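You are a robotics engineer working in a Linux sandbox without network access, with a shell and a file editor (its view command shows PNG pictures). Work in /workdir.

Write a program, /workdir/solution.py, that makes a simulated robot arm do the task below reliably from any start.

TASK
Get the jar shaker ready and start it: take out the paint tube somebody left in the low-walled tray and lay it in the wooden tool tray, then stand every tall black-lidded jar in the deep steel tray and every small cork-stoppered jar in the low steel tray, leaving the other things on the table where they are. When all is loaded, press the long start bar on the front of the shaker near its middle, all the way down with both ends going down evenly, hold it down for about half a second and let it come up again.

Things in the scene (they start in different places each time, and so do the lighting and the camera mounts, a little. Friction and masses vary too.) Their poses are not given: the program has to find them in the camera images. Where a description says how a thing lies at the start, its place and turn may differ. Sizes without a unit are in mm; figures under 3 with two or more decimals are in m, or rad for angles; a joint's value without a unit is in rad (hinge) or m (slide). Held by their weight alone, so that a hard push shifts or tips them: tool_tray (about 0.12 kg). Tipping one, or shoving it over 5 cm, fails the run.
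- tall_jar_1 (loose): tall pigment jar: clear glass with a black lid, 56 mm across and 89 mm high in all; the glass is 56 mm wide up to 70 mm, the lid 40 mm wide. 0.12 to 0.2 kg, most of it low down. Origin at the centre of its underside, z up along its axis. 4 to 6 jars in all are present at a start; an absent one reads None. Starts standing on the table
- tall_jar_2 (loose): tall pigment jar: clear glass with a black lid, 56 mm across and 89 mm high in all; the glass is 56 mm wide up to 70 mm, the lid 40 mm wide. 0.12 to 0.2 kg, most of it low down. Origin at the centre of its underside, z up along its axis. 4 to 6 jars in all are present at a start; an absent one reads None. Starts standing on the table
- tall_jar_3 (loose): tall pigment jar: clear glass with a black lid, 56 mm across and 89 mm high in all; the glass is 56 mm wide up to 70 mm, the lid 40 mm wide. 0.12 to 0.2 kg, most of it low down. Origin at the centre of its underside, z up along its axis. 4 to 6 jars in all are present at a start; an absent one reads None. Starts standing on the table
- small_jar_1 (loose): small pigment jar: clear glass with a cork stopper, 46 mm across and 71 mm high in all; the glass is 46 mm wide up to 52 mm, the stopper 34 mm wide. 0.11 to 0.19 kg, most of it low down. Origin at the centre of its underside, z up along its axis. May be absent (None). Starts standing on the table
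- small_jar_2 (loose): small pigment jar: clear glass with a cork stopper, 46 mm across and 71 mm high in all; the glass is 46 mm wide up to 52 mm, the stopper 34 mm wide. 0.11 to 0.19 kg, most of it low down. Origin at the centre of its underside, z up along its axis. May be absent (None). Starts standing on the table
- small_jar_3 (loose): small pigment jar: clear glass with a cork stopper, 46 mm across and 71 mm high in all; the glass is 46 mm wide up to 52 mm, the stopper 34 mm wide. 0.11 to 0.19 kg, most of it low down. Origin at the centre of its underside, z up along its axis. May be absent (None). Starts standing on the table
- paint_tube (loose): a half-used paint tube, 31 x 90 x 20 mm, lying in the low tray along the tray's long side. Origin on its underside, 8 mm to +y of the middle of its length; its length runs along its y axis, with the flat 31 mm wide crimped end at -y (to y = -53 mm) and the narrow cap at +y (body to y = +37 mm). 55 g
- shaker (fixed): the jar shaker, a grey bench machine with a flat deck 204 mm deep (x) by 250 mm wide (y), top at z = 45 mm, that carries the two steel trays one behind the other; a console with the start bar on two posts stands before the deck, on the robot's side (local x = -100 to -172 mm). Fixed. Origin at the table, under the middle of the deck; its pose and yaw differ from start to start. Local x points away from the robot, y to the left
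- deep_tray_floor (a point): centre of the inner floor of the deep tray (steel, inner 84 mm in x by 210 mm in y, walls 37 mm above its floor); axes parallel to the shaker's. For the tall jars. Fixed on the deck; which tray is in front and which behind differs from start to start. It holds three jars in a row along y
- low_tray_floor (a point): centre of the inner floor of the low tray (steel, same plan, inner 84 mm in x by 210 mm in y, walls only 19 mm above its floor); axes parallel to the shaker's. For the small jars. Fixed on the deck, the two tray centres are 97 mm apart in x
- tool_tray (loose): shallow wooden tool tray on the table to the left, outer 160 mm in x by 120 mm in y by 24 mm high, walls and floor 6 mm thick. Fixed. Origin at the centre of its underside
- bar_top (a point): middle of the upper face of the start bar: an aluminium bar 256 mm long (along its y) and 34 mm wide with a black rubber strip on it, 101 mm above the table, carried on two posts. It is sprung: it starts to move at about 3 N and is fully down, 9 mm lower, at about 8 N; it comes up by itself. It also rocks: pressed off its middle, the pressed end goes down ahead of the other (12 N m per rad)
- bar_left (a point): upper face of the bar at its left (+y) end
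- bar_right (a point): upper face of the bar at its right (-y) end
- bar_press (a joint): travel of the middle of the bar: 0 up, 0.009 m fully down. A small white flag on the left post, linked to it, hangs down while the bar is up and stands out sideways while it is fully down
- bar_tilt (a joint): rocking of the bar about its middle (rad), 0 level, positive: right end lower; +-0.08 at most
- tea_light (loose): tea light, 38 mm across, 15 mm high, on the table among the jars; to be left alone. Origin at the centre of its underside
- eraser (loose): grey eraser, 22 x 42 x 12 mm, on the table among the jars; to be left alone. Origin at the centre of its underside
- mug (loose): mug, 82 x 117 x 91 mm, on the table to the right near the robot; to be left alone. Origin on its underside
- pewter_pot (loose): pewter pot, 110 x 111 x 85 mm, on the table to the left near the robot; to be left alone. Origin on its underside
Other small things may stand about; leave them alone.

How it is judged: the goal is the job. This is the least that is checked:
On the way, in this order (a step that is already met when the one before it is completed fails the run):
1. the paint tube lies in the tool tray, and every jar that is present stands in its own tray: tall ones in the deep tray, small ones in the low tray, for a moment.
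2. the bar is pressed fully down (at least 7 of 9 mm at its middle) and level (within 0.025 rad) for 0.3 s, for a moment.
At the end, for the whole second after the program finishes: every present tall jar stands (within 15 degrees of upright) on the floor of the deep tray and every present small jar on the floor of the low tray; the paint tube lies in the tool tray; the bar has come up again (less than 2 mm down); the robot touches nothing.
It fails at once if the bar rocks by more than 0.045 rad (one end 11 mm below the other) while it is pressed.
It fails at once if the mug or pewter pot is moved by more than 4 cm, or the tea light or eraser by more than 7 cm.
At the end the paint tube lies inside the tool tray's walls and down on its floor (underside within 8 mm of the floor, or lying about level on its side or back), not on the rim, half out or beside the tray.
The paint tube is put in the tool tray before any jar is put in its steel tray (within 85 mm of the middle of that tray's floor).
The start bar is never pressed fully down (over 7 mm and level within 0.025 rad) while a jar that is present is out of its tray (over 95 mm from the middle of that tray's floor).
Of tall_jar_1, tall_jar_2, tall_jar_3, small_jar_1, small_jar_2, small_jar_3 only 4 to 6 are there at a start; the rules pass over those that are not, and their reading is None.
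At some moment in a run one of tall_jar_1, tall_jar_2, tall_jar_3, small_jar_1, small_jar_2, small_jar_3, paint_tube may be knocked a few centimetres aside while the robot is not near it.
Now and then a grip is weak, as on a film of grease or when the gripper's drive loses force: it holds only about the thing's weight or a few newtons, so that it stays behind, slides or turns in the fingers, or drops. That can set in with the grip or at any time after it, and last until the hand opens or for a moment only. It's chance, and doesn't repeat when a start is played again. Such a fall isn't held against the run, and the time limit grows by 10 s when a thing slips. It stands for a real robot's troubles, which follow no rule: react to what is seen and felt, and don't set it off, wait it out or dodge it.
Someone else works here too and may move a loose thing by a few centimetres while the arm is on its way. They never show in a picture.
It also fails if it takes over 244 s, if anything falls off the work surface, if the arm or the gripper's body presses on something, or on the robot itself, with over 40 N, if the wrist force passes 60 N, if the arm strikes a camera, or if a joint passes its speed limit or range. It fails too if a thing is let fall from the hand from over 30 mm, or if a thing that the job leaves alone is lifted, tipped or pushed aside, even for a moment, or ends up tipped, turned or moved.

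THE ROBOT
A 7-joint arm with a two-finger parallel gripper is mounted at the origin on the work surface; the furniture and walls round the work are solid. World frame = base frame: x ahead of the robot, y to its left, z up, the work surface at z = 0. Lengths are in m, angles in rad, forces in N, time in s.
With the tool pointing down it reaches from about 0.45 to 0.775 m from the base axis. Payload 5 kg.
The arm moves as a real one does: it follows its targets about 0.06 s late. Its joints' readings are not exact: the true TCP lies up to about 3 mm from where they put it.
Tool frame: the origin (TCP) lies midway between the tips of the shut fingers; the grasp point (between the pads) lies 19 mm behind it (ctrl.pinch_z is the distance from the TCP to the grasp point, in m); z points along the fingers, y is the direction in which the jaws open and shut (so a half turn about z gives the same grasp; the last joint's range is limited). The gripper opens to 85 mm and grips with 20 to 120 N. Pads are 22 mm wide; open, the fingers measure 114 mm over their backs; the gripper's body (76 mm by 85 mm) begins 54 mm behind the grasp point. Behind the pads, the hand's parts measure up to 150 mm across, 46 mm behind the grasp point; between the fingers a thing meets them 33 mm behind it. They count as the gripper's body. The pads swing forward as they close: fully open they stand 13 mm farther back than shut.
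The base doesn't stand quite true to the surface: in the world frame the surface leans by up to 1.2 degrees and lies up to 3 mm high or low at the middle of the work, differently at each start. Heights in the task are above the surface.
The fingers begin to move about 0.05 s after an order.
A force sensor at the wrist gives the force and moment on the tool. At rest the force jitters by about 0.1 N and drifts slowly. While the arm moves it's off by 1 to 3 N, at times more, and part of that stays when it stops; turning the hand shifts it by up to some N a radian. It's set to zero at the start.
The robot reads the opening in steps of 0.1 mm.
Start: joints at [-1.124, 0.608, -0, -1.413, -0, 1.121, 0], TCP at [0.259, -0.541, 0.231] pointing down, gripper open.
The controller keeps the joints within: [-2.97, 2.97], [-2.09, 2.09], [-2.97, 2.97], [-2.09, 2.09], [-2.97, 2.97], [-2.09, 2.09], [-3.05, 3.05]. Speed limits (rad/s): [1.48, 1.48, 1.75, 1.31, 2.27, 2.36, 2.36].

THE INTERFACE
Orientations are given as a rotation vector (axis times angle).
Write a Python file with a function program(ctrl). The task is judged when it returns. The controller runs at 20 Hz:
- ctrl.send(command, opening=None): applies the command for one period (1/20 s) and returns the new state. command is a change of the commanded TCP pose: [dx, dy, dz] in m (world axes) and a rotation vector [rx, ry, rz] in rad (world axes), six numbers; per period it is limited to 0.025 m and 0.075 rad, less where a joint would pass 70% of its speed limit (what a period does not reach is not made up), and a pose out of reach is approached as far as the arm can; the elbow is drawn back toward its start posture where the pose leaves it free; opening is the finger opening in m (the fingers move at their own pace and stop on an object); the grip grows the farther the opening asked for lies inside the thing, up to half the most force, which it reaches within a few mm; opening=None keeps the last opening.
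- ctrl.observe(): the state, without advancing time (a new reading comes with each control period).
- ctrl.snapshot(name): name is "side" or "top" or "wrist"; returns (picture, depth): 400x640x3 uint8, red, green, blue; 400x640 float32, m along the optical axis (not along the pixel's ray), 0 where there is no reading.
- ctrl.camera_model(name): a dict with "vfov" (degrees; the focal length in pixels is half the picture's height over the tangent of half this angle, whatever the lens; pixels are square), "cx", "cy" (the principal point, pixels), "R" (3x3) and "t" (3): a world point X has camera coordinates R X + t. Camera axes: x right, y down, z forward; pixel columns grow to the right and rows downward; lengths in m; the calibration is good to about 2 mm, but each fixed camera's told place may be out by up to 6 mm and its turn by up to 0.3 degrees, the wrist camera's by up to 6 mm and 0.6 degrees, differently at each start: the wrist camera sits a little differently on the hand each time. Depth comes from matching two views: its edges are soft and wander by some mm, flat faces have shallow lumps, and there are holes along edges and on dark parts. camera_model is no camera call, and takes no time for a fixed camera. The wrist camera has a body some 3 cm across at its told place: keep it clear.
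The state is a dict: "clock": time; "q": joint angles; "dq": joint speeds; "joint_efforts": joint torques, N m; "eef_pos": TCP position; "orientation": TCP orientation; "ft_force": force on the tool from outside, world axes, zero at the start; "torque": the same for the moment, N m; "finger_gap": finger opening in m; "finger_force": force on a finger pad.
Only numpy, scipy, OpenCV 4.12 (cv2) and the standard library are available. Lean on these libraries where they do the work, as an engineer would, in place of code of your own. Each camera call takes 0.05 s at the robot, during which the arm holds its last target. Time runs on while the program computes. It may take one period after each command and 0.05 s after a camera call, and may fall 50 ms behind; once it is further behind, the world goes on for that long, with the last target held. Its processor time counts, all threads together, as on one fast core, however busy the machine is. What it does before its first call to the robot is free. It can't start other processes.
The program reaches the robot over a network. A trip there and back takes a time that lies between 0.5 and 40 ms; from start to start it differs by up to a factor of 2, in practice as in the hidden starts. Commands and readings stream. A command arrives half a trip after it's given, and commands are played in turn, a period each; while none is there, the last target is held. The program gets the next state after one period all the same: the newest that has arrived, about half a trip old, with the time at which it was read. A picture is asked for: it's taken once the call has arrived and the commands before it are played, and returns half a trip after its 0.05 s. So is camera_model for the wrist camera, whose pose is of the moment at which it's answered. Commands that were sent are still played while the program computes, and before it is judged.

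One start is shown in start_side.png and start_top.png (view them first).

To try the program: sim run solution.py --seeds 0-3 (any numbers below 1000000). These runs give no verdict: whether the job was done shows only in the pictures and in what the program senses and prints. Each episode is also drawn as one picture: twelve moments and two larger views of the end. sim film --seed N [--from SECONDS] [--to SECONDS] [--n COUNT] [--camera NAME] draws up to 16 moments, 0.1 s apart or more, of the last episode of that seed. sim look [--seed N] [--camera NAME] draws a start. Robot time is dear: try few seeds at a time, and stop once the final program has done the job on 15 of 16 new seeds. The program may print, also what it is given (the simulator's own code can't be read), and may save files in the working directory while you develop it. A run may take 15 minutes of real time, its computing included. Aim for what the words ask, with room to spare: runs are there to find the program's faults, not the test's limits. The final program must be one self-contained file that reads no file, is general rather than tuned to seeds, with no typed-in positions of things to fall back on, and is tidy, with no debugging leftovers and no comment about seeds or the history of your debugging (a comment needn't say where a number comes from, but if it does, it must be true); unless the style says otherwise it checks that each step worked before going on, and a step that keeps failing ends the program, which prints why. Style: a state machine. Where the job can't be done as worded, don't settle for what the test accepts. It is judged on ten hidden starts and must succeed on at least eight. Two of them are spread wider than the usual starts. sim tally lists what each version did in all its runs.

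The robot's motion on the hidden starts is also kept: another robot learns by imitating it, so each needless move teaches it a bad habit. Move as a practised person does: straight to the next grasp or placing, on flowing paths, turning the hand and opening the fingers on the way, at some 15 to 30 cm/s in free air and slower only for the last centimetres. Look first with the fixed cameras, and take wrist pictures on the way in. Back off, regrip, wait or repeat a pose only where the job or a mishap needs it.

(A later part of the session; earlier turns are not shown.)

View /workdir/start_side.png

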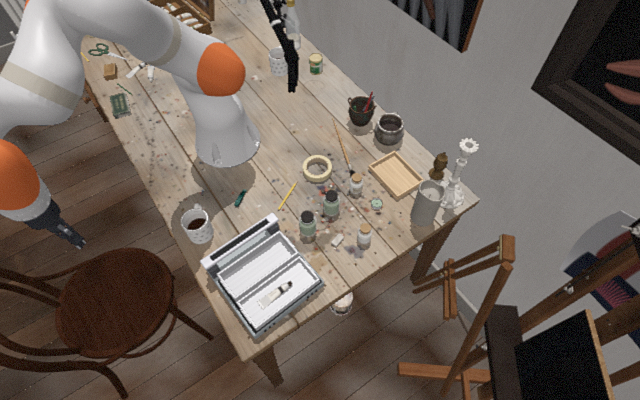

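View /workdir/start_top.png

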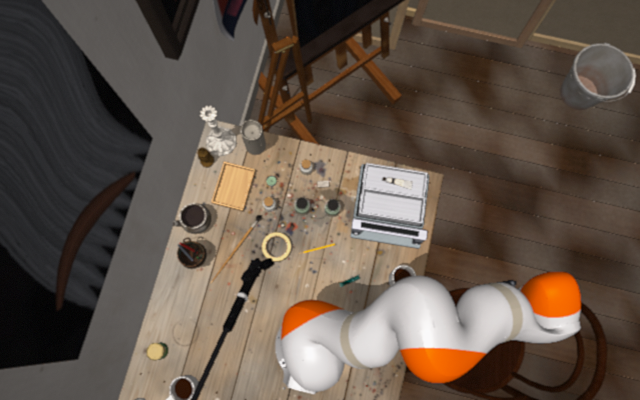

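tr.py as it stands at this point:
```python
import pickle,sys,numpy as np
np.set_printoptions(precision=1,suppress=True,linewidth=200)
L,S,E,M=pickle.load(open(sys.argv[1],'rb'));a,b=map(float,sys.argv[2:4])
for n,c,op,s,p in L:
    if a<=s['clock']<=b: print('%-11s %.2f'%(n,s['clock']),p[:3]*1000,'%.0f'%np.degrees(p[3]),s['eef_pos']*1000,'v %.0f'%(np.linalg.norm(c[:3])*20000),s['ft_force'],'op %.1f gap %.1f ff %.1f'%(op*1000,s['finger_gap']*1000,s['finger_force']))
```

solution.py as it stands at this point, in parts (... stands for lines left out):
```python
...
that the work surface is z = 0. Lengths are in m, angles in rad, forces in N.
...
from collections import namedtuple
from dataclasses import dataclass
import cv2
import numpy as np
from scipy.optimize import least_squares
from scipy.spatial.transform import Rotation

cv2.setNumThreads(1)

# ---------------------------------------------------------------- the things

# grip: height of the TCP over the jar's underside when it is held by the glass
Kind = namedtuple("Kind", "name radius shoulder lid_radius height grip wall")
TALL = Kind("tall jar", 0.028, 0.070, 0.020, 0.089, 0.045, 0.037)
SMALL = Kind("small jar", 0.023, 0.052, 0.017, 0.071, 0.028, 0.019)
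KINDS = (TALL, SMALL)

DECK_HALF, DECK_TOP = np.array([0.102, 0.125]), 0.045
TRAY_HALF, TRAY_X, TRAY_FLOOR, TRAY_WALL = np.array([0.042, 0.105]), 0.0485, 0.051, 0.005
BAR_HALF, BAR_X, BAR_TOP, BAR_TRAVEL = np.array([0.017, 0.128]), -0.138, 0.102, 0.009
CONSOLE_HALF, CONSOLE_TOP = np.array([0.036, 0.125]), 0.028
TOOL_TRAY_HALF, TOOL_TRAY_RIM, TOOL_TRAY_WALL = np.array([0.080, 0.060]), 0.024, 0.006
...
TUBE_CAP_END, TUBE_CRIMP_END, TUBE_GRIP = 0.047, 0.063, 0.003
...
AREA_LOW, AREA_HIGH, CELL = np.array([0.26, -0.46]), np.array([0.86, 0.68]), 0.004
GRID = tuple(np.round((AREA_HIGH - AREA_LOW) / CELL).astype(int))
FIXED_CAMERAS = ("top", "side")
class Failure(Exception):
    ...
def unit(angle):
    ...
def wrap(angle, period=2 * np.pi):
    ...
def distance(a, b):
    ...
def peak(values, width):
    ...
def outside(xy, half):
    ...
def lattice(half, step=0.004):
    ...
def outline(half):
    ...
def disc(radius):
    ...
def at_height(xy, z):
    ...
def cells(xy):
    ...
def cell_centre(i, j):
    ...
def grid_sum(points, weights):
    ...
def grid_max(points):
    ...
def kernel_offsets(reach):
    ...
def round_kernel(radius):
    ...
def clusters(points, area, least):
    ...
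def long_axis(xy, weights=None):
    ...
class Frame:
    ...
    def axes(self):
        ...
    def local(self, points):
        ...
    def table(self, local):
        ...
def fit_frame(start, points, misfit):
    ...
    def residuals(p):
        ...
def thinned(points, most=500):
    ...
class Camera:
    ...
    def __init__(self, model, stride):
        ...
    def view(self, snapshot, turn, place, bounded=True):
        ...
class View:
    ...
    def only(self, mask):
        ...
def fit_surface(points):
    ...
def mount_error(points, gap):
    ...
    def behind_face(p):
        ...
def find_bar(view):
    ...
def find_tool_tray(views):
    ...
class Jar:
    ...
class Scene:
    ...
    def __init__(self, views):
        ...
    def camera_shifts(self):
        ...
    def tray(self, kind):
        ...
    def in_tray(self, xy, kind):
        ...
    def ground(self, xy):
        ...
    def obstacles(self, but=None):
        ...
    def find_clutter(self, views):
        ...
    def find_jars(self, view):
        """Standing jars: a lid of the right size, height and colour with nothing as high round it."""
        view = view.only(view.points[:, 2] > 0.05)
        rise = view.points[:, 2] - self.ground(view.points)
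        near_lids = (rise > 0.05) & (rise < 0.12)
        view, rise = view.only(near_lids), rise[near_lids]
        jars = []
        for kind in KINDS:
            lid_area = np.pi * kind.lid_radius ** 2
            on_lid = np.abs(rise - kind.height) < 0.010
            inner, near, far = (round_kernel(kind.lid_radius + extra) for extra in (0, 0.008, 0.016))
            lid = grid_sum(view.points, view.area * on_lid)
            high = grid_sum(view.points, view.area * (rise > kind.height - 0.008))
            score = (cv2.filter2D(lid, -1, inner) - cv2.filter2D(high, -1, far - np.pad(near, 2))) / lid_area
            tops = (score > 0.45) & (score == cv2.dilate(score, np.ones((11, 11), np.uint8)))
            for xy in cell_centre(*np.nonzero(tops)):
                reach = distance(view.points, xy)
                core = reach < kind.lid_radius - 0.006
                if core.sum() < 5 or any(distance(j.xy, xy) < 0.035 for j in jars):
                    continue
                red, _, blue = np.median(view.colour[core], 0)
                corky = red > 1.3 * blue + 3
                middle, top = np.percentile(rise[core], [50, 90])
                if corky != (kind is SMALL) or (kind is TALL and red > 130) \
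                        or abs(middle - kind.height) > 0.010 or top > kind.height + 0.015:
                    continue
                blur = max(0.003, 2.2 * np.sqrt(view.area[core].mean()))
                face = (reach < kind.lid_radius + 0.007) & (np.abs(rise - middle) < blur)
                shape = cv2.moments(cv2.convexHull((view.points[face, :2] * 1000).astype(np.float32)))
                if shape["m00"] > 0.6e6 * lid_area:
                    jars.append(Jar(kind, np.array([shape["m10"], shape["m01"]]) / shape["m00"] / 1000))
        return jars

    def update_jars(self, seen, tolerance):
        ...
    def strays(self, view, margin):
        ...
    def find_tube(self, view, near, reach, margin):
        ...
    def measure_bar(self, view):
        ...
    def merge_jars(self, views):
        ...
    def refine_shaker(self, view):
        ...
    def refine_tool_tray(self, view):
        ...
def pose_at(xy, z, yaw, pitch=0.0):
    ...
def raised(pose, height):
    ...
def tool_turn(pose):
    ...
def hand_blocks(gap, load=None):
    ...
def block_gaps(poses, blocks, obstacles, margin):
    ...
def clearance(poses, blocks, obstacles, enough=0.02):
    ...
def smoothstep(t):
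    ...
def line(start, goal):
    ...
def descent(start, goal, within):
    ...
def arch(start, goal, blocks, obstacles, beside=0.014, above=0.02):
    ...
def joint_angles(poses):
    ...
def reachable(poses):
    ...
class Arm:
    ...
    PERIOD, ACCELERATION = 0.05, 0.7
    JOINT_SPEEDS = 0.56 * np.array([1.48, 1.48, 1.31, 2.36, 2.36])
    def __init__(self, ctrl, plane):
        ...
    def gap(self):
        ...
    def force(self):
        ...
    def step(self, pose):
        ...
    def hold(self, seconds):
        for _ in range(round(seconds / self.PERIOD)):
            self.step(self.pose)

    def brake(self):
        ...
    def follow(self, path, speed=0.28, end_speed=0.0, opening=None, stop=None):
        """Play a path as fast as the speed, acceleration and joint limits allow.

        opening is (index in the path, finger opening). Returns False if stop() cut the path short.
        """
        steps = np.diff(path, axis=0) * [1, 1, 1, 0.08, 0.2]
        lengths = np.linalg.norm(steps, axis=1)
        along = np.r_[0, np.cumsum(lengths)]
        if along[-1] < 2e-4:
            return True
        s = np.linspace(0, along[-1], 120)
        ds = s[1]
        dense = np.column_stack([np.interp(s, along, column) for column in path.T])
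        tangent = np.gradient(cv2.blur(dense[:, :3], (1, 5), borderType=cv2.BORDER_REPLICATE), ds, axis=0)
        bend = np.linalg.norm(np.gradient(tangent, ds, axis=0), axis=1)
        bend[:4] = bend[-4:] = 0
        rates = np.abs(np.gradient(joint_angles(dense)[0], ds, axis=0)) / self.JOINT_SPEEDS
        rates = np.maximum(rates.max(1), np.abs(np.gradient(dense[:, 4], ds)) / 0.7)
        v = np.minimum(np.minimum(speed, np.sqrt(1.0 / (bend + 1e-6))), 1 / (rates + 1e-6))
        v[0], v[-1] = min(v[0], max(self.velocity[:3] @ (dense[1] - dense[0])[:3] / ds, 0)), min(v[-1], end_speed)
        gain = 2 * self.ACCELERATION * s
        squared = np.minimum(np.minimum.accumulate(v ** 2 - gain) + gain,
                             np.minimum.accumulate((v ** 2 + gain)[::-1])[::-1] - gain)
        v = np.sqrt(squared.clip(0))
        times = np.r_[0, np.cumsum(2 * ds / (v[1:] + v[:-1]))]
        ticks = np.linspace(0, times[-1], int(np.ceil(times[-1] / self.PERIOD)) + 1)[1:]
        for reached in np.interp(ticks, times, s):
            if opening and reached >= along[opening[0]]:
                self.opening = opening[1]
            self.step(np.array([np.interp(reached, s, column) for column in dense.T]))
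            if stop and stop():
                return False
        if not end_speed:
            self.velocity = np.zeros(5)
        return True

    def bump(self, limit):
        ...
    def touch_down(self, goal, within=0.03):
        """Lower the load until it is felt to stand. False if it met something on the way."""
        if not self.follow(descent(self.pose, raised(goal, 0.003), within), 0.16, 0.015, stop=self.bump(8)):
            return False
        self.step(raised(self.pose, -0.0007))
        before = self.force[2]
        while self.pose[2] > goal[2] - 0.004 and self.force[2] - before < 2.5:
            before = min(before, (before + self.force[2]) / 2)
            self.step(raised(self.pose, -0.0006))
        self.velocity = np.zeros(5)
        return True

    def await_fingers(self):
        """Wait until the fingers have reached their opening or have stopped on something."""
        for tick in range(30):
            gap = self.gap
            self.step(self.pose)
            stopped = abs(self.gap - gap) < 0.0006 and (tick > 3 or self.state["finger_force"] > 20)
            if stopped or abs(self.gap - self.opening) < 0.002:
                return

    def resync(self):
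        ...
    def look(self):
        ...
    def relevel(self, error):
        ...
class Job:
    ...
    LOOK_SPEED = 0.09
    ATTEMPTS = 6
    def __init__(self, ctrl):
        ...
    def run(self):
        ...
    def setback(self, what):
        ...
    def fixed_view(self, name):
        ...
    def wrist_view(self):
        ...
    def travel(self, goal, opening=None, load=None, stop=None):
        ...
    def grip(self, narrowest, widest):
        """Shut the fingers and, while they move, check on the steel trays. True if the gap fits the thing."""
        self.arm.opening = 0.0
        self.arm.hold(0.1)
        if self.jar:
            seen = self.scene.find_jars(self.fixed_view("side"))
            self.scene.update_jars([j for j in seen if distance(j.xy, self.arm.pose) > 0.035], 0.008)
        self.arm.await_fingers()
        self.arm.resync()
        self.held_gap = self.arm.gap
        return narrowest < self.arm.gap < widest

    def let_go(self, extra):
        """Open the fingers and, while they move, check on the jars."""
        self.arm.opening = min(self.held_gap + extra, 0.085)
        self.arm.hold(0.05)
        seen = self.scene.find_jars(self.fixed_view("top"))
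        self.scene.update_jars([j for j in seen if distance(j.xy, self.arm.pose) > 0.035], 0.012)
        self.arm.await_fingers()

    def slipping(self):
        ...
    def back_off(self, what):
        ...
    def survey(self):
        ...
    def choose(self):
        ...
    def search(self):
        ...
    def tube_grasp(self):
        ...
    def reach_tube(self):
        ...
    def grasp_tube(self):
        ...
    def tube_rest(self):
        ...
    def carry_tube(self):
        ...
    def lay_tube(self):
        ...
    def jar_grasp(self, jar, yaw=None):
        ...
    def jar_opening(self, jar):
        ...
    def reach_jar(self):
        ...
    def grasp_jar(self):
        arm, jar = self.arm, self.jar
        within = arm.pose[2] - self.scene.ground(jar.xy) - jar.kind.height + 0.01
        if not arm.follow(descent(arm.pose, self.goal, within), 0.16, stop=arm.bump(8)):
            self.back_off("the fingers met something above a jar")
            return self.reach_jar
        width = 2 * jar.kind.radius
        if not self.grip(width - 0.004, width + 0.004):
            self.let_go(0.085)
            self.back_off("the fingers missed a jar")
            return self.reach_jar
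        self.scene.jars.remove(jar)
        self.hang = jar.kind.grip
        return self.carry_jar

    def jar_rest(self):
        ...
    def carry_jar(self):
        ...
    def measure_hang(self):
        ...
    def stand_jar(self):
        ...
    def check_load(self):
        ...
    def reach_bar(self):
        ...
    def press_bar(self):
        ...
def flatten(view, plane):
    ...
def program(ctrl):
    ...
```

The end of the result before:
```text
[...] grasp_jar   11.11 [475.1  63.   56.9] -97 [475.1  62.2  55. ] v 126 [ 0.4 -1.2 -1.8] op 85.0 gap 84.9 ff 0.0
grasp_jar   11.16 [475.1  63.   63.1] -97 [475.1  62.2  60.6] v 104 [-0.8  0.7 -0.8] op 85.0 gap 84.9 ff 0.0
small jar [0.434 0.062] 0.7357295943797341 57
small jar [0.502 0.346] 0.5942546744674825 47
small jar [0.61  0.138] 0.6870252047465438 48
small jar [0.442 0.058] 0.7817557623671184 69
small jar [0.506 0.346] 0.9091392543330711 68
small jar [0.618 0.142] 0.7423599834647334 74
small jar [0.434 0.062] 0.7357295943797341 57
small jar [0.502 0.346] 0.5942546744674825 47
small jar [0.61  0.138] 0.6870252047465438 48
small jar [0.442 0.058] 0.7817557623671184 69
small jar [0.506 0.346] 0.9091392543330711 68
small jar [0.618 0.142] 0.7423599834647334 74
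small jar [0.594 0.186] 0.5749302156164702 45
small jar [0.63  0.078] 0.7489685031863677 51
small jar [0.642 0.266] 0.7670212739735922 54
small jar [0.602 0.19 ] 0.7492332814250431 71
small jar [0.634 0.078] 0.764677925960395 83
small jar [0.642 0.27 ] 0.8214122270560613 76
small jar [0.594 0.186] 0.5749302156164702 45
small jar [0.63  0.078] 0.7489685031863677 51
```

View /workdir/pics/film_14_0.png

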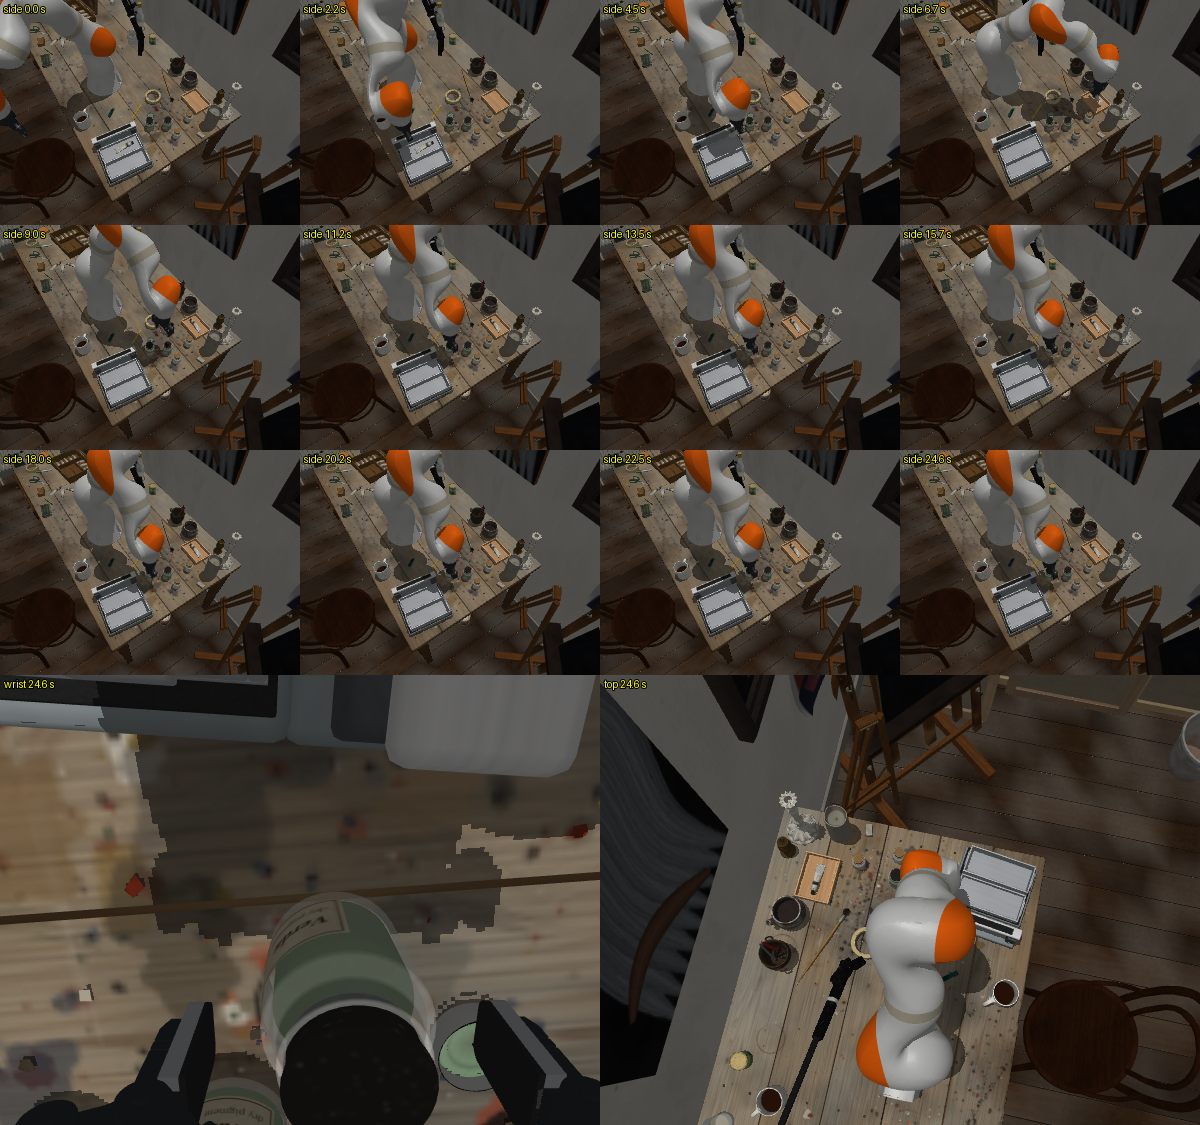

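```bash
cd /workdir; python3 - <<'E'
s=open('solution.py').read()
def rep(a,b):
    global s
    assert s.count(a)==1,a
    s=s.replace(a,b)
rep("""                blur = max(0.003, 2.2 * np.sqrt(view.area[core].mean()))
                face = (reach < kind.lid_radius + 0.007) & (np.abs(rise - middle) < blur)
""","""                pixel = np.sqrt(view.area[core].mean())
                face = (reach < kind.lid_radius + 0.007) & (np.abs(rise - middle) < max(0.003, 2.2 * pixel))
""")
rep("""if shape["m00"] > 0.6e6 * lid_area:""","""if np.sqrt(shape["m00"] / np.pi) / 1000 > max(0.87 * kind.lid_radius - 1.2 * pixel, 0.005):""")
rep("self.grip(width - 0.004, width + 0.004)","self.grip(2 * jar.kind.lid_radius + 0.003, 2 * jar.kind.radius + 0.004)")
rep("        width = 2 * jar.kind.radius\n","")
rep("along[-1], 120)","along[-1], 240)")
rep("(1, 5), borderType","(1, 11), borderType")
rep("bend[:4] = bend[-4:] = 0","bend[:7] = bend[-7:] = 0")
rep("""        self.arm.hold(0.1)
        if self.jar:""","""        self.arm.hold(0.05)
        if self.jar:""")
rep("""        self.arm.await_fingers()
        self.arm.resync()
""","""        self.arm.await_fingers(rise=0.001 if self.jar else 0.0004)
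""")
rep('''    def await_fingers(self):
        """Wait until the fingers have reached their opening or have stopped on something."""''','''    def await_fingers(self, rise=0.0):
        """Wait until the fingers have reached their opening or have stopped on something.

        The hand rises by the given step each period, to make up for the pads' swing forward.
        """''')
rep("""            self.step(self.pose)
            stopped""","""            self.step(raised(self.pose, rise if tick < 5 else 0))
            stopped""")
rep("""0.012)
        self.arm.await_fingers()
""","""0.012)
        self.arm.await_fingers()
        self.arm.resync()
""")
rep("raised(goal, 0.003), within), 0.16, 0.015,","raised(goal, 0.0025), within), 0.16, 0.01,")
rep("raised(self.pose, -0.0007)","raised(self.pose, -0.0005)")
rep("""            self.step(raised(self.pose, -0.0006))
""","""            self.step(raised(self.pose, -0.0004))
        self.pose = raised(self.pose, 0.0006)
""")
rep("0.089, 0.045,","0.089, 0.044,");rep("0.071, 0.028,","0.071, 0.027,")
open('solution.py','w').write(s)
E
cat solution.py wrap.py > dev.py; sim run dev.py --seeds 0-1
```

```text
seed 0: ran (36.67 s, 0.27 s of it while the program computed)
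  peaks (forces smoothed over 0.04 s; joint_speed as a share of its limit): {'wrist_N': 57.52, 'joint_speed': 0.54}
  printed:
    found 2 tall and 2 small jars
    12.5 s: a jar met something above the tray's floor
    bar (np.float64(0.10290271263738746), np.float64(0.008474258271365777)) (np.float64(0.09413612002841693), np.float64(0.009332563379722662)) 58.68854699623325
    data/r_22481635.pkl survey@0.0 choose@0.4 reach_tube@0.4 grasp_tube@2.6 carry_tube@3.6 lay_tube@6.3 choose@7.5 reach_jar@7.5 grasp_jar@9.5 carry_jar@10.5 stand_jar@12.4 carry_jar@12.9 stand_jar@13.2 choose@14.2 reach_jar@14.2 grasp_jar@16.3 carry_jar@17.3 stand_jar@18.9 choose@19.9 reach_jar@19.9 grasp_jar@21.8 carry_jar@22.8 stand_jar@24.9 choose@25.8 reach_jar@25.8 grasp_jar@28.2 carry_jar@29.2 stand_jar@31.2 choose@32.0 reach_bar@32.0 press_bar@33.3
seed 1: ran (52.14 s, 0.22 s of it while the program computed)
  peaks (forces smoothed over 0.04 s; joint_speed as a share of its limit): {'wrist_N': 57.19, 'joint_speed': 0.56}; upsets: ['small_jar_1 knocked at 37.3 s']
  printed:
    found 3 tall and 3 small jars
    16.2 s: the fingers met something above a jar
    34.9 s: the fingers met something above a jar
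    45.4 s: a jar met something above the tray's floor
    bar (np.float64(0.10321047762308182), np.float64(0.007167877716199511)) (np.float64(0.09367270554205087), np.float64(0.00484071677715546)) 59.310264887043914
    data/r_22483840.pkl survey@0.0 choose@0.4 reach_tube@0.4 grasp_tube@2.9 carry_tube@4.0 lay_tube@6.9 choose@8.1 reach_jar@8.1 grasp_jar@10.3 carry_jar@11.3 stand_jar@13.2 choose@14.3 reach_jar@14.3 grasp_jar@16.1 reach_jar@16.6 grasp_jar@16.9 carry_jar@18.0 stand_jar@19.5 choose@20.4 reach_jar@20.4 grasp_jar@22.2 carry_jar@23.3 stand_jar@25.4 choose@26.4 reach_jar@26.4 grasp_jar@28.6 carry_jar@29.6 stand_jar@31.5 choose@32.8 reach_jar@32.8 grasp_jar@34.8 reach_jar@35.4 grasp_jar@35.7 carry_jar@36.7 stand_jar@38.4 choose@39.6 reach_jar@39.6 grasp_jar@42.0 carry_jar@43.0 stand_jar@45.3 carry_jar@45.8 stand_jar@46.2 choose@47.1 reach_bar@47.1 press_bar@48.7
seed 0 drawn, picture: /workdir/pics/film_16_0.png
seed 1 drawn, picture: /workdir/pics/film_16_1.png
2 run
```

```bash
cd /workdir; python3 tr.py data/r_22481635.pkl 10 10.7;python3 tr.py data/r_22481635.pkl 12.2 12.7; python3 tr.py data/r_22481635.pkl 13.7 14.4;python3 tr.py data/r_22481635.pkl 33 36; python3 tr.py data/r_22483840.pkl 15.8 16.4; python3 tr.py data/r_22483840.pkl 34.5 35
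```

View /workdir/pics/film_16_1.png

```text
grasp_jar   10.01 [474.9  63.   65.2] -97 [475.1  62.1  70.8] v 151 [-0.5  1.  -1.7] op 78.0 gap 78.0 ff 0.0
grasp_jar   10.06 [474.9  63.   57.7] -97 [475.1  62.2  63.1] v 119 [ 1.   1.4 -0.7] op 78.0 gap 78.0 ff 0.0
grasp_jar   10.11 [474.9  63.   51.7] -97 [475.   62.2  56.3] v 85 [ 1.  -0.5 -1.5] op 78.0 gap 78.0 ff 0.0
grasp_jar   10.16 [474.9  63.   47.4] -97 [474.9  62.3  51. ] v 51 [ 0.2  0.9 -2.3] op 78.0 gap 78.0 ff 0.0
grasp_jar   10.21 [474.9  63.   44.9] -97 [474.9  62.3  47.6] v 17 [-0.2  0.2 -1.8] op 78.0 gap 78.0 ff 0.0
grasp_jar   10.26 [474.9  63.   44. ] -97 [474.8  62.4  45.7] v 0 [-0.2 -0.  -1.6] op 0.0 gap 78.0 ff 0.0
grasp_jar   10.39 [474.9  63.   44. ] -97 [475.   62.3  45.2] v 20 [ 0.6 -0.3 -0.7] op 0.0 gap 64.1 ff 0.0
grasp_jar   10.44 [474.9  63.   45. ] -97 [475.   62.4  45.7] v 20 [ 0.2  0.3 -0.3] op 0.0 gap 56.9 ff 0.0
grasp_jar   10.49 [474.9  63.   46. ] -97 [475.   62.4  46.8] v 20 [ 3.8 -0.4  1.4] op 0.0 gap 51.1 ff 63.0
grasp_jar   10.54 [474.9  63.   47. ] -97 [475.   62.4  47.7] v 20 [ 0.9 -0.3 -1.5] op 0.0 gap 51.1 ff 62.4
carry_jar   10.59 [474.9  63.   48. ] -97 [475.   62.4  48.7] v 38 [ 0.6  0.  -1.6] op 0.0 gap 51.1 ff 62.4
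carry_jar   10.64 [474.9  63.   49.9] -97 [475.   62.4  50.1] v 72 [ 0.9 -1.2 -2.5] op 0.0 gap 51.1 ff 62.5
carry_jar   10.69 [474.9  63.   53.5] -97 [474.9  62.3  52.7] v 106 [ 1.4 -0.4 -2.1] op 0.0 gap 51.1 ff 62.5
carry_jar   12.24 [ 612.1 -212.6  163.1] -97 [ 611.2 -212.2  162.5] v 134 [ 1.7 -1.2 -0.4] op 0.0 gap 51.1 ff 62.5
carry_jar   12.29 [ 613.6 -215.6  157.3] -97 [ 613.3 -216.4  157.5] v 107 [ 1.8 -1.7 -1.2] op 0.0 gap 51.1 ff 62.5
stand_jar   12.42 [ 614.  -216.3  150.9] -97 [ 614.1 -218.4  148.5] v 121 [-1.   0.4 -0.9] op 0.0 gap 51.1 ff 62.5
stand_jar   12.47 [ 614.  -216.2  144.8] -97 [ 614.5 -218.4  145.9] v 152 [-0.1  0.8  2.4] op 0.0 gap 51.1 ff 62.5
stand_jar   12.52 [ 614.  -215.8  137.2] -97 [ 614.6 -218.1  139.8] v 15 [ 1.2  0.8 -3. ] op 0.0 gap 51.1 ff 62.5
stand_jar   12.57 [ 614.  -215.8  138. ] -97 [ 614.1 -217.6  135.9] v 44 [-0.   1.4 -5.9] op 0.0 gap 51.1 ff 62.6
stand_jar   12.62 [ 614.  -215.8  140.2] -97 [ 614.  -217.5  136.6] v 74 [ 0.2  0.2 -2.6] op 0.0 gap 51.1 ff 62.6
stand_jar   12.67 [ 614.  -215.8  143.9] -97 [ 614.2 -217.7  139.6] v 104 [-0.2 -0.6 -3. ] op 0.0 gap 51.1 ff 62.6
stand_jar   13.70 [ 614.1 -215.3  102.1] -97 [ 614.2 -216.6  101.8] v 55 [ 0.5 -0.3 -2.9] op 0.0 gap 51.1 ff 62.6
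stand_jar   13.75 [ 614.1 -215.3   99.3] -97 [ 614.2 -216.6   98.2] v 25 [ 0.5  0.2 -2.5] op 0.0 gap 51.1 ff 62.6
stand_jar   13.80 [ 614.1 -215.3   98.1] -97 [ 614.2 -216.5   96.1] v 10 [ 0.1 -0.7 -1.9] op 0.0 gap 51.1 ff 62.6
stand_jar   13.85 [ 614.1 -215.3   97.6] -97 [ 614.2 -216.5   95.1] v 8 [ 0.1 -0.  -1.6] op 0.0 gap 51.1 ff 62.6
stand_jar   13.90 [ 614.1 -215.3   97.2] -97 [ 614.3 -216.6   94.7] v 8 [ 0.  -0.1 -1.1] op 0.0 gap 51.1 ff 62.6
stand_jar   13.95 [ 614.1 -215.3   96.8] -97 [ 614.3 -216.6   94.4] v 8 [-0.3  0.1 -1.1] op 0.0 gap 51.1 ff 62.6
stand_jar   14.00 [ 614.1 -215.3   96.4] -97 [ 614.3 -216.6   94. ] v 8 [ 0.2  0.3 -0.9] op 0.0 gap 51.1 ff 62.6
stand_jar   14.05 [ 614.1 -215.3   96. ] -97 [ 614.4 -216.6   93.8] v 8 [-1.6  0.7 11.3] op 0.0 gap 51.1 ff 64.0
stand_jar   14.10 [ 614.1 -215.3   96.2] -97 [ 614.6 -216.7   93.7] v 12 [-2.4  0.9 19.1] op 63.1 gap 51.1 ff 65.0
stand_jar   14.22 [ 614.1 -215.3   96.2] -97 [ 614.4 -216.6   93.7] v 0 [0.2 0.2 0.1] op 63.1 gap 62.6 ff 0.0
reach_jar   14.28 [ 614.1 -215.3   96.2] -97 [ 614.4 -216.6   93.7] v 25 [ 0.4 -0.1 -0.2] op 63.1 gap 63.0 ff 0.0
reach_jar   14.32 [ 614.1 -215.3   97.4] -97 [ 614.3 -216.6   94.3] v 44 [ 0.3  0.2 -0.9] op 63.1 gap 63.0 ff 0.0
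reach_jar   14.38 [ 614.1 -215.3   99.7] -97 [ 614.3 -216.6   95.9] v 86 [ 0.6 -0.7 -0.8] op 63.1 gap 63.0 ff 0.0
reach_bar   33.02 [ 447.  -144.7  151.3] -97 [ 452.4 -145.4  152.5] v 174 [-2.  -0.3  0.4] op 0.0 gap 0.0 ff 0.0
reach_bar   33.08 [ 440.8 -146.7  145.5] -97 [ 444.8 -147.7  147.3] v 160 [-1.2 -0.3  1. ] op 0.0 gap 0.0 ff 0.0
reach_bar   33.12 [ 436.8 -148.   138.8] -97 [ 439.5 -149.3  141. ] v 137 [-1.2  0.5 -0.3] op 0.0 gap 0.0 ff 0.0
reach_bar   33.17 [ 435.  -148.6  132.2] -97 [ 436.4 -150.2  134.4] v 104 [ 0.5 -0.5  0.4] op 0.0 gap 0.0 ff 0.0
press_bar   33.38 [ 434.6 -148.7  126.6] -97 [ 434.9 -150.4  125.3] v 73 [0.1 0.2 1.6] op 0.0 gap 0.0 ff 0.0
press_bar   33.42 [ 434.6 -148.7  123. ] -97 [ 435.1 -150.5  123.7] v 73 [ 0.6 -0.2  1.9] op 0.0 gap 0.0 ff 0.0
press_bar   33.48 [ 434.6 -148.7  119.3] -97 [ 435.1 -150.4  120.3] v 73 [0.3 0.5 0.4] op 0.0 gap 0.0 ff 0.0
press_bar   33.52 [ 434.6 -148.7  115.7] -97 [ 435.  -150.3  116.6] v 73 [-0.4 -0.   0.2] op 0.0 gap 0.0 ff 0.0
press_bar   33.58 [ 434.6 -148.7  112. ] -97 [ 434.9 -150.3  112.9] v 73 [ 0.8  0.  -0.2] op 0.0 gap 0.0 ff 0.0
press_bar   33.62 [ 434.6 -148.7  108.4] -97 [ 434.9 -150.2  109.3] v 68 [ 1.   0.8 -0. ] op 0.0 gap 0.0 ff 0.0
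press_bar   33.67 [ 434.6 -148.7  105. ] -97 [ 434.9 -150.2  105.8] v 42 [ 1.  -0.2  0.2] op 0.0 gap 0.0 ff 0.0
press_bar   33.73 [ 434.6 -148.7  102.9] -97 [ 434.8 -150.1  103. ] v 28 [-0.1  0.2 -0.9] op 0.0 gap 0.0 ff 0.0
press_bar   33.77 [ 434.6 -148.7  101.5] -97 [ 434.8 -150.1  101.1] v 28 [ 0.9 -0.3 -0.3] op 0.0 gap 0.0 ff 0.0
press_bar   33.83 [ 434.6 -148.7  100.1] -97 [ 434.8 -150.1   99.7] v 28 [ 0.1 -0.3  4.3] op 0.0 gap -0.0 ff 1.8
press_bar   33.88 [ 434.6 -148.7   98.7] -97 [ 434.8 -150.1   98.4] v 28 [-0.6 -0.6  4.9] op 0.0 gap -0.0 ff 2.2
press_bar   33.92 [ 434.6 -148.7   97.3] -97 [ 434.8 -150.1   97. ] v 28 [-0.9 -0.3  5.8] op 0.0 gap -0.0 ff 2.6
press_bar   33.98 [ 434.6 -148.7   95.9] -97 [ 434.8 -150.1   95.6] v 10 [-1.4 -0.8  5.6] op 0.0 gap -0.0 ff 3.0
press_bar   34.02 [ 434.6 -148.7   95.4] -97 [ 434.8 -150.1   94.7] v 10 [-1.5 -1.   6.4] op 0.0 gap -0.0 ff 3.2
press_bar   34.08 [ 434.6 -148.7   94.9] -97 [ 434.8 -150.    94.1] v 10 [-1.5 -0.4  6.8] op 0.0 gap -0.0 ff 3.4
press_bar   34.12 [ 434.6 -148.7   94.4] -97 [ 434.8 -150.    93.6] v 10 [-1.6 -0.4  7.1] op 0.0 gap -0.0 ff 3.5
press_bar   34.17 [ 434.6 -148.7   93.9] -97 [ 434.8 -150.    93.1] v 10 [-1.9 -0.7  7.4] op 0.0 gap 0.0 ff 3.6
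press_bar   34.23 [ 434.6 -148.7   93.4] -97 [ 434.8 -150.1   92.6] v 10 [-1.8 -1.   7.5] op 0.0 gap 0.0 ff 3.8
press_bar   34.27 [ 434.6 -148.7   92.9] -97 [ 434.8 -150.    92.1] v 10 [-1.8 -0.9  7.8] op 0.0 gap 0.0 ff 3.9
press_bar   34.33 [ 434.6 -148.7   92.4] -97 [ 434.9 -150.    91.7] v 10 [-6.6  1.  35.1] op 0.0 gap 0.0 ff 17.7
press_bar   34.38 [ 434.6 -148.7   91.9] -97 [ 434.9 -150.1   91.6] v 0 [-11.    2.2  57.4] op 0.0 gap 0.0 ff 28.6
press_bar   34.42 [ 434.6 -148.7   91.9] -97 [ 435.  -150.1   91.6] v 0 [-12.2   2.4  58.2] op 0.0 gap 0.0 ff 29.1
press_bar   34.56 [ 434.6 -148.7   91.9] -97 [ 435.  -150.1   91.6] v 0 [-12.    2.5  55.1] op 0.0 gap 0.0 ff 27.7
press_bar   34.61 [ 434.6 -148.7   91.9] -97 [ 435.  -150.1   91.6] v 0 [-11.9   2.4  55.4] op 0.0 gap 0.0 ff 27.6
press_bar   34.66 [ 434.6 -148.7   91.9] -97 [ 435.  -150.1   91.6] v 0 [-11.8   2.7  55.3] op 0.0 gap 0.0 ff 27.6
press_bar   34.71 [ 434.6 -148.7   91.9] -97 [ 435.  -150.    91.6] v 16 [-11.4   3.   54.5] op 0.0 gap 0.0 ff 27.3
press_bar   34.76 [ 434.6 -148.7   92.7] -97 [ 434.9 -150.    91.9] v 48 [-4.5  1.1 17.3] op 0.0 gap 0.0 ff 8.8
press_bar   34.81 [ 434.6 -148.7   95.1] -97 [ 434.8 -150.    93. ] v 80 [-0.9  0.   5.3] op 0.0 gap 0.0 ff 3.4
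press_bar   34.86 [ 434.6 -148.7   99.1] -97 [ 434.8 -150.1   95.9] v 112 [-0.7  0.4  3.6] op 0.0 gap -0.0 ff 2.5
press_bar   34.91 [ 434.6 -148.7  104.7] -97 [ 434.8 -150.1  100.5] v 140 [-1.1 -0.   0.8] op 0.0 gap -0.0 ff 1.1
press_bar   34.96 [ 434.6 -148.7  111.7] -97 [ 434.8 -150.2  106.6] v 143 [-0.  -0.7 -1.1] op 0.0 gap 0.0 ff 0.0
press_bar   35.01 [ 434.6 -148.7  118.8] -97 [ 434.8 -150.3  113.6] v 143 [ 0.6 -0.2 -1.2] op 0.0 gap 0.0 ff 0.0
press_bar   35.06 [ 434.6 -148.7  126. ] -97 [ 434.9 -150.4  120.8] v 143 [ 0.5 -0.6 -0.9] op 0.0 gap 0.0 ff 0.0
press_bar   35.11 [ 434.6 -148.7  133.1] -97 [ 435.  -150.5  128. ] v 140 [ 1.5 -0.7  0. ] op 0.0 gap 0.0 ff 0.0
press_bar   35.16 [ 434.6 -148.7  140.1] -97 [ 435.  -150.6  135.1] v 112 [ 1.2 -1.1  0.3] op 0.0 gap 0.0 ff 0.0
press_bar   35.21 [ 434.6 -148.7  145.7] -97 [ 435.1 -150.7  141.4] v 80 [ 0.4 -0.1  1.6] op 0.0 gap 0.0 ff 0.0
press_bar   35.26 [ 434.6 -148.7  149.7] -97 [ 435.1 -150.8  146.3] v 48 [ 0.2 -1.3  2. ] op 0.0 gap 0.0 ff 0.0
press_bar   35.31 [ 434.6 -148.7  152.1] -97 [ 435.2 -150.8  149.6] v 16 [-0.8 -0.   2.5] op 0.0 gap 0.0 ff 0.0
reach_jar   15.82 [614.8 112.4 141.1] -83 [618.2 107.2 139.8] v 225 [-0.6  1.6 -0.7] op 68.0 gap 68.0 ff 0.0
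reach_jar   15.87 [614.5 123.  137.6] -83 [617.7 118.8 136.7] v 190 [-0.9  1.3  1.2] op 68.0 gap 68.0 ff 0.0
reach_jar   15.92 [614.2 131.4 133. ] -83 [617.2 128.2 132.6] v 159 [0.6 2.6 0.6] op 68.0 gap 68.0 ff 0.0
reach_jar   15.97 [614.  137.  127.5] -83 [616.8 134.9 127.5] v 139 [-0.4  1.8  1.8] op 68.0 gap 68.0 ff 0.0
reach_jar   16.02 [613.9 140.1 121.3] -83 [616.5 139.1 121.6] v 107 [-0.2  2.1 -0.1] op 68.0 gap 68.0 ff 0.0
grasp_jar   16.13 [613.8 140.9 118. ] -83 [615.9 140.9 113.3] v 123 [-1.  -0.3  2.7] op 68.0 gap 68.0 ff 0.0
grasp_jar   16.18 [613.9 140.9 111.8] -83 [616.4 140.8 109.9] v 154 [-1.   0.8  3.4] op 68.0 gap 68.0 ff 0.0
grasp_jar   16.23 [614.2 140.8 104.1] -83 [616.5 140.8 103.5] v 15 [ 0.1  0.9 -4.9] op 68.0 gap 68.0 ff 0.0
grasp_jar   16.28 [614.2 140.8 104.9] -83 [616.  140.6 100.5] v 44 [-0.5  0.3 -4.2] op 68.0 gap 68.0 ff 0.0
grasp_jar   16.33 [614.2 140.8 107.1] -83 [616.  140.6 101.7] v 74 [ 0.1  0.2 -1.4] op 68.0 gap 68.0 ff 0.0
grasp_jar   16.38 [614.2 140.8 110.8] -83 [616.2 140.6 104.9] v 104 [ 0.2  0.1 -1.3] op 68.0 gap 68.0 ff 0.0
reach_jar   34.52 [427.1 208.5 161.1] -83 [432.1 203.2 162.3] v 255 [0.8 1.7 1.3] op 78.0 gap 78.0 ff 0.0
reach_jar   34.58 [423.7 220.6 158.7] -83 [428.5 215.7 160.3] v 221 [-0.8  0.9  1.8] op 78.0 gap 78.0 ff 0.0
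reach_jar   34.62 [420.8 230.7 155.3] -83 [425.4 226.6 157.4] v 186 [-0.4  1.6  3.2] op 78.0 gap 78.0 ff 0.0
reach_jar   34.67 [418.6 238.6 150.9] -83 [422.8 235.4 153.4] v 158 [-1.   1.8  1.3] op 78.0 gap 78.0 ff 0.0
reach_jar   34.73 [417.1 244.  145.4] -83 [420.9 241.8 148.4] v 137 [-0.9  1.6  0.8] op 78.0 gap 78.0 ff 0.0
reach_jar   34.77 [416.2 247.  139.2] -83 [419.6 245.8 142.6] v 106 [-1.2  1.2 -0.7] op 78.0 gap 78.0 ff 0.0
grasp_jar   34.88 [416.  247.7 134.9] -83 [418.6 247.6 134.6] v 121 [-0.1 -0.6  2.7] op 78.0 gap 78.0 ff 0.0
grasp_jar   34.93 [416.1 247.7 128.9] -83 [418.9 247.7 130.9] v 153 [ 0.3 -1.1  3.4] op 78.0 gap 78.0 ff 0.0
grasp_jar   34.98 [416.1 247.8 121.2] -83 [418.8 247.7 124.6] v 15 [-0.  -0.4 -4.4] op 78.0 gap 78.0 ff 0.0
```

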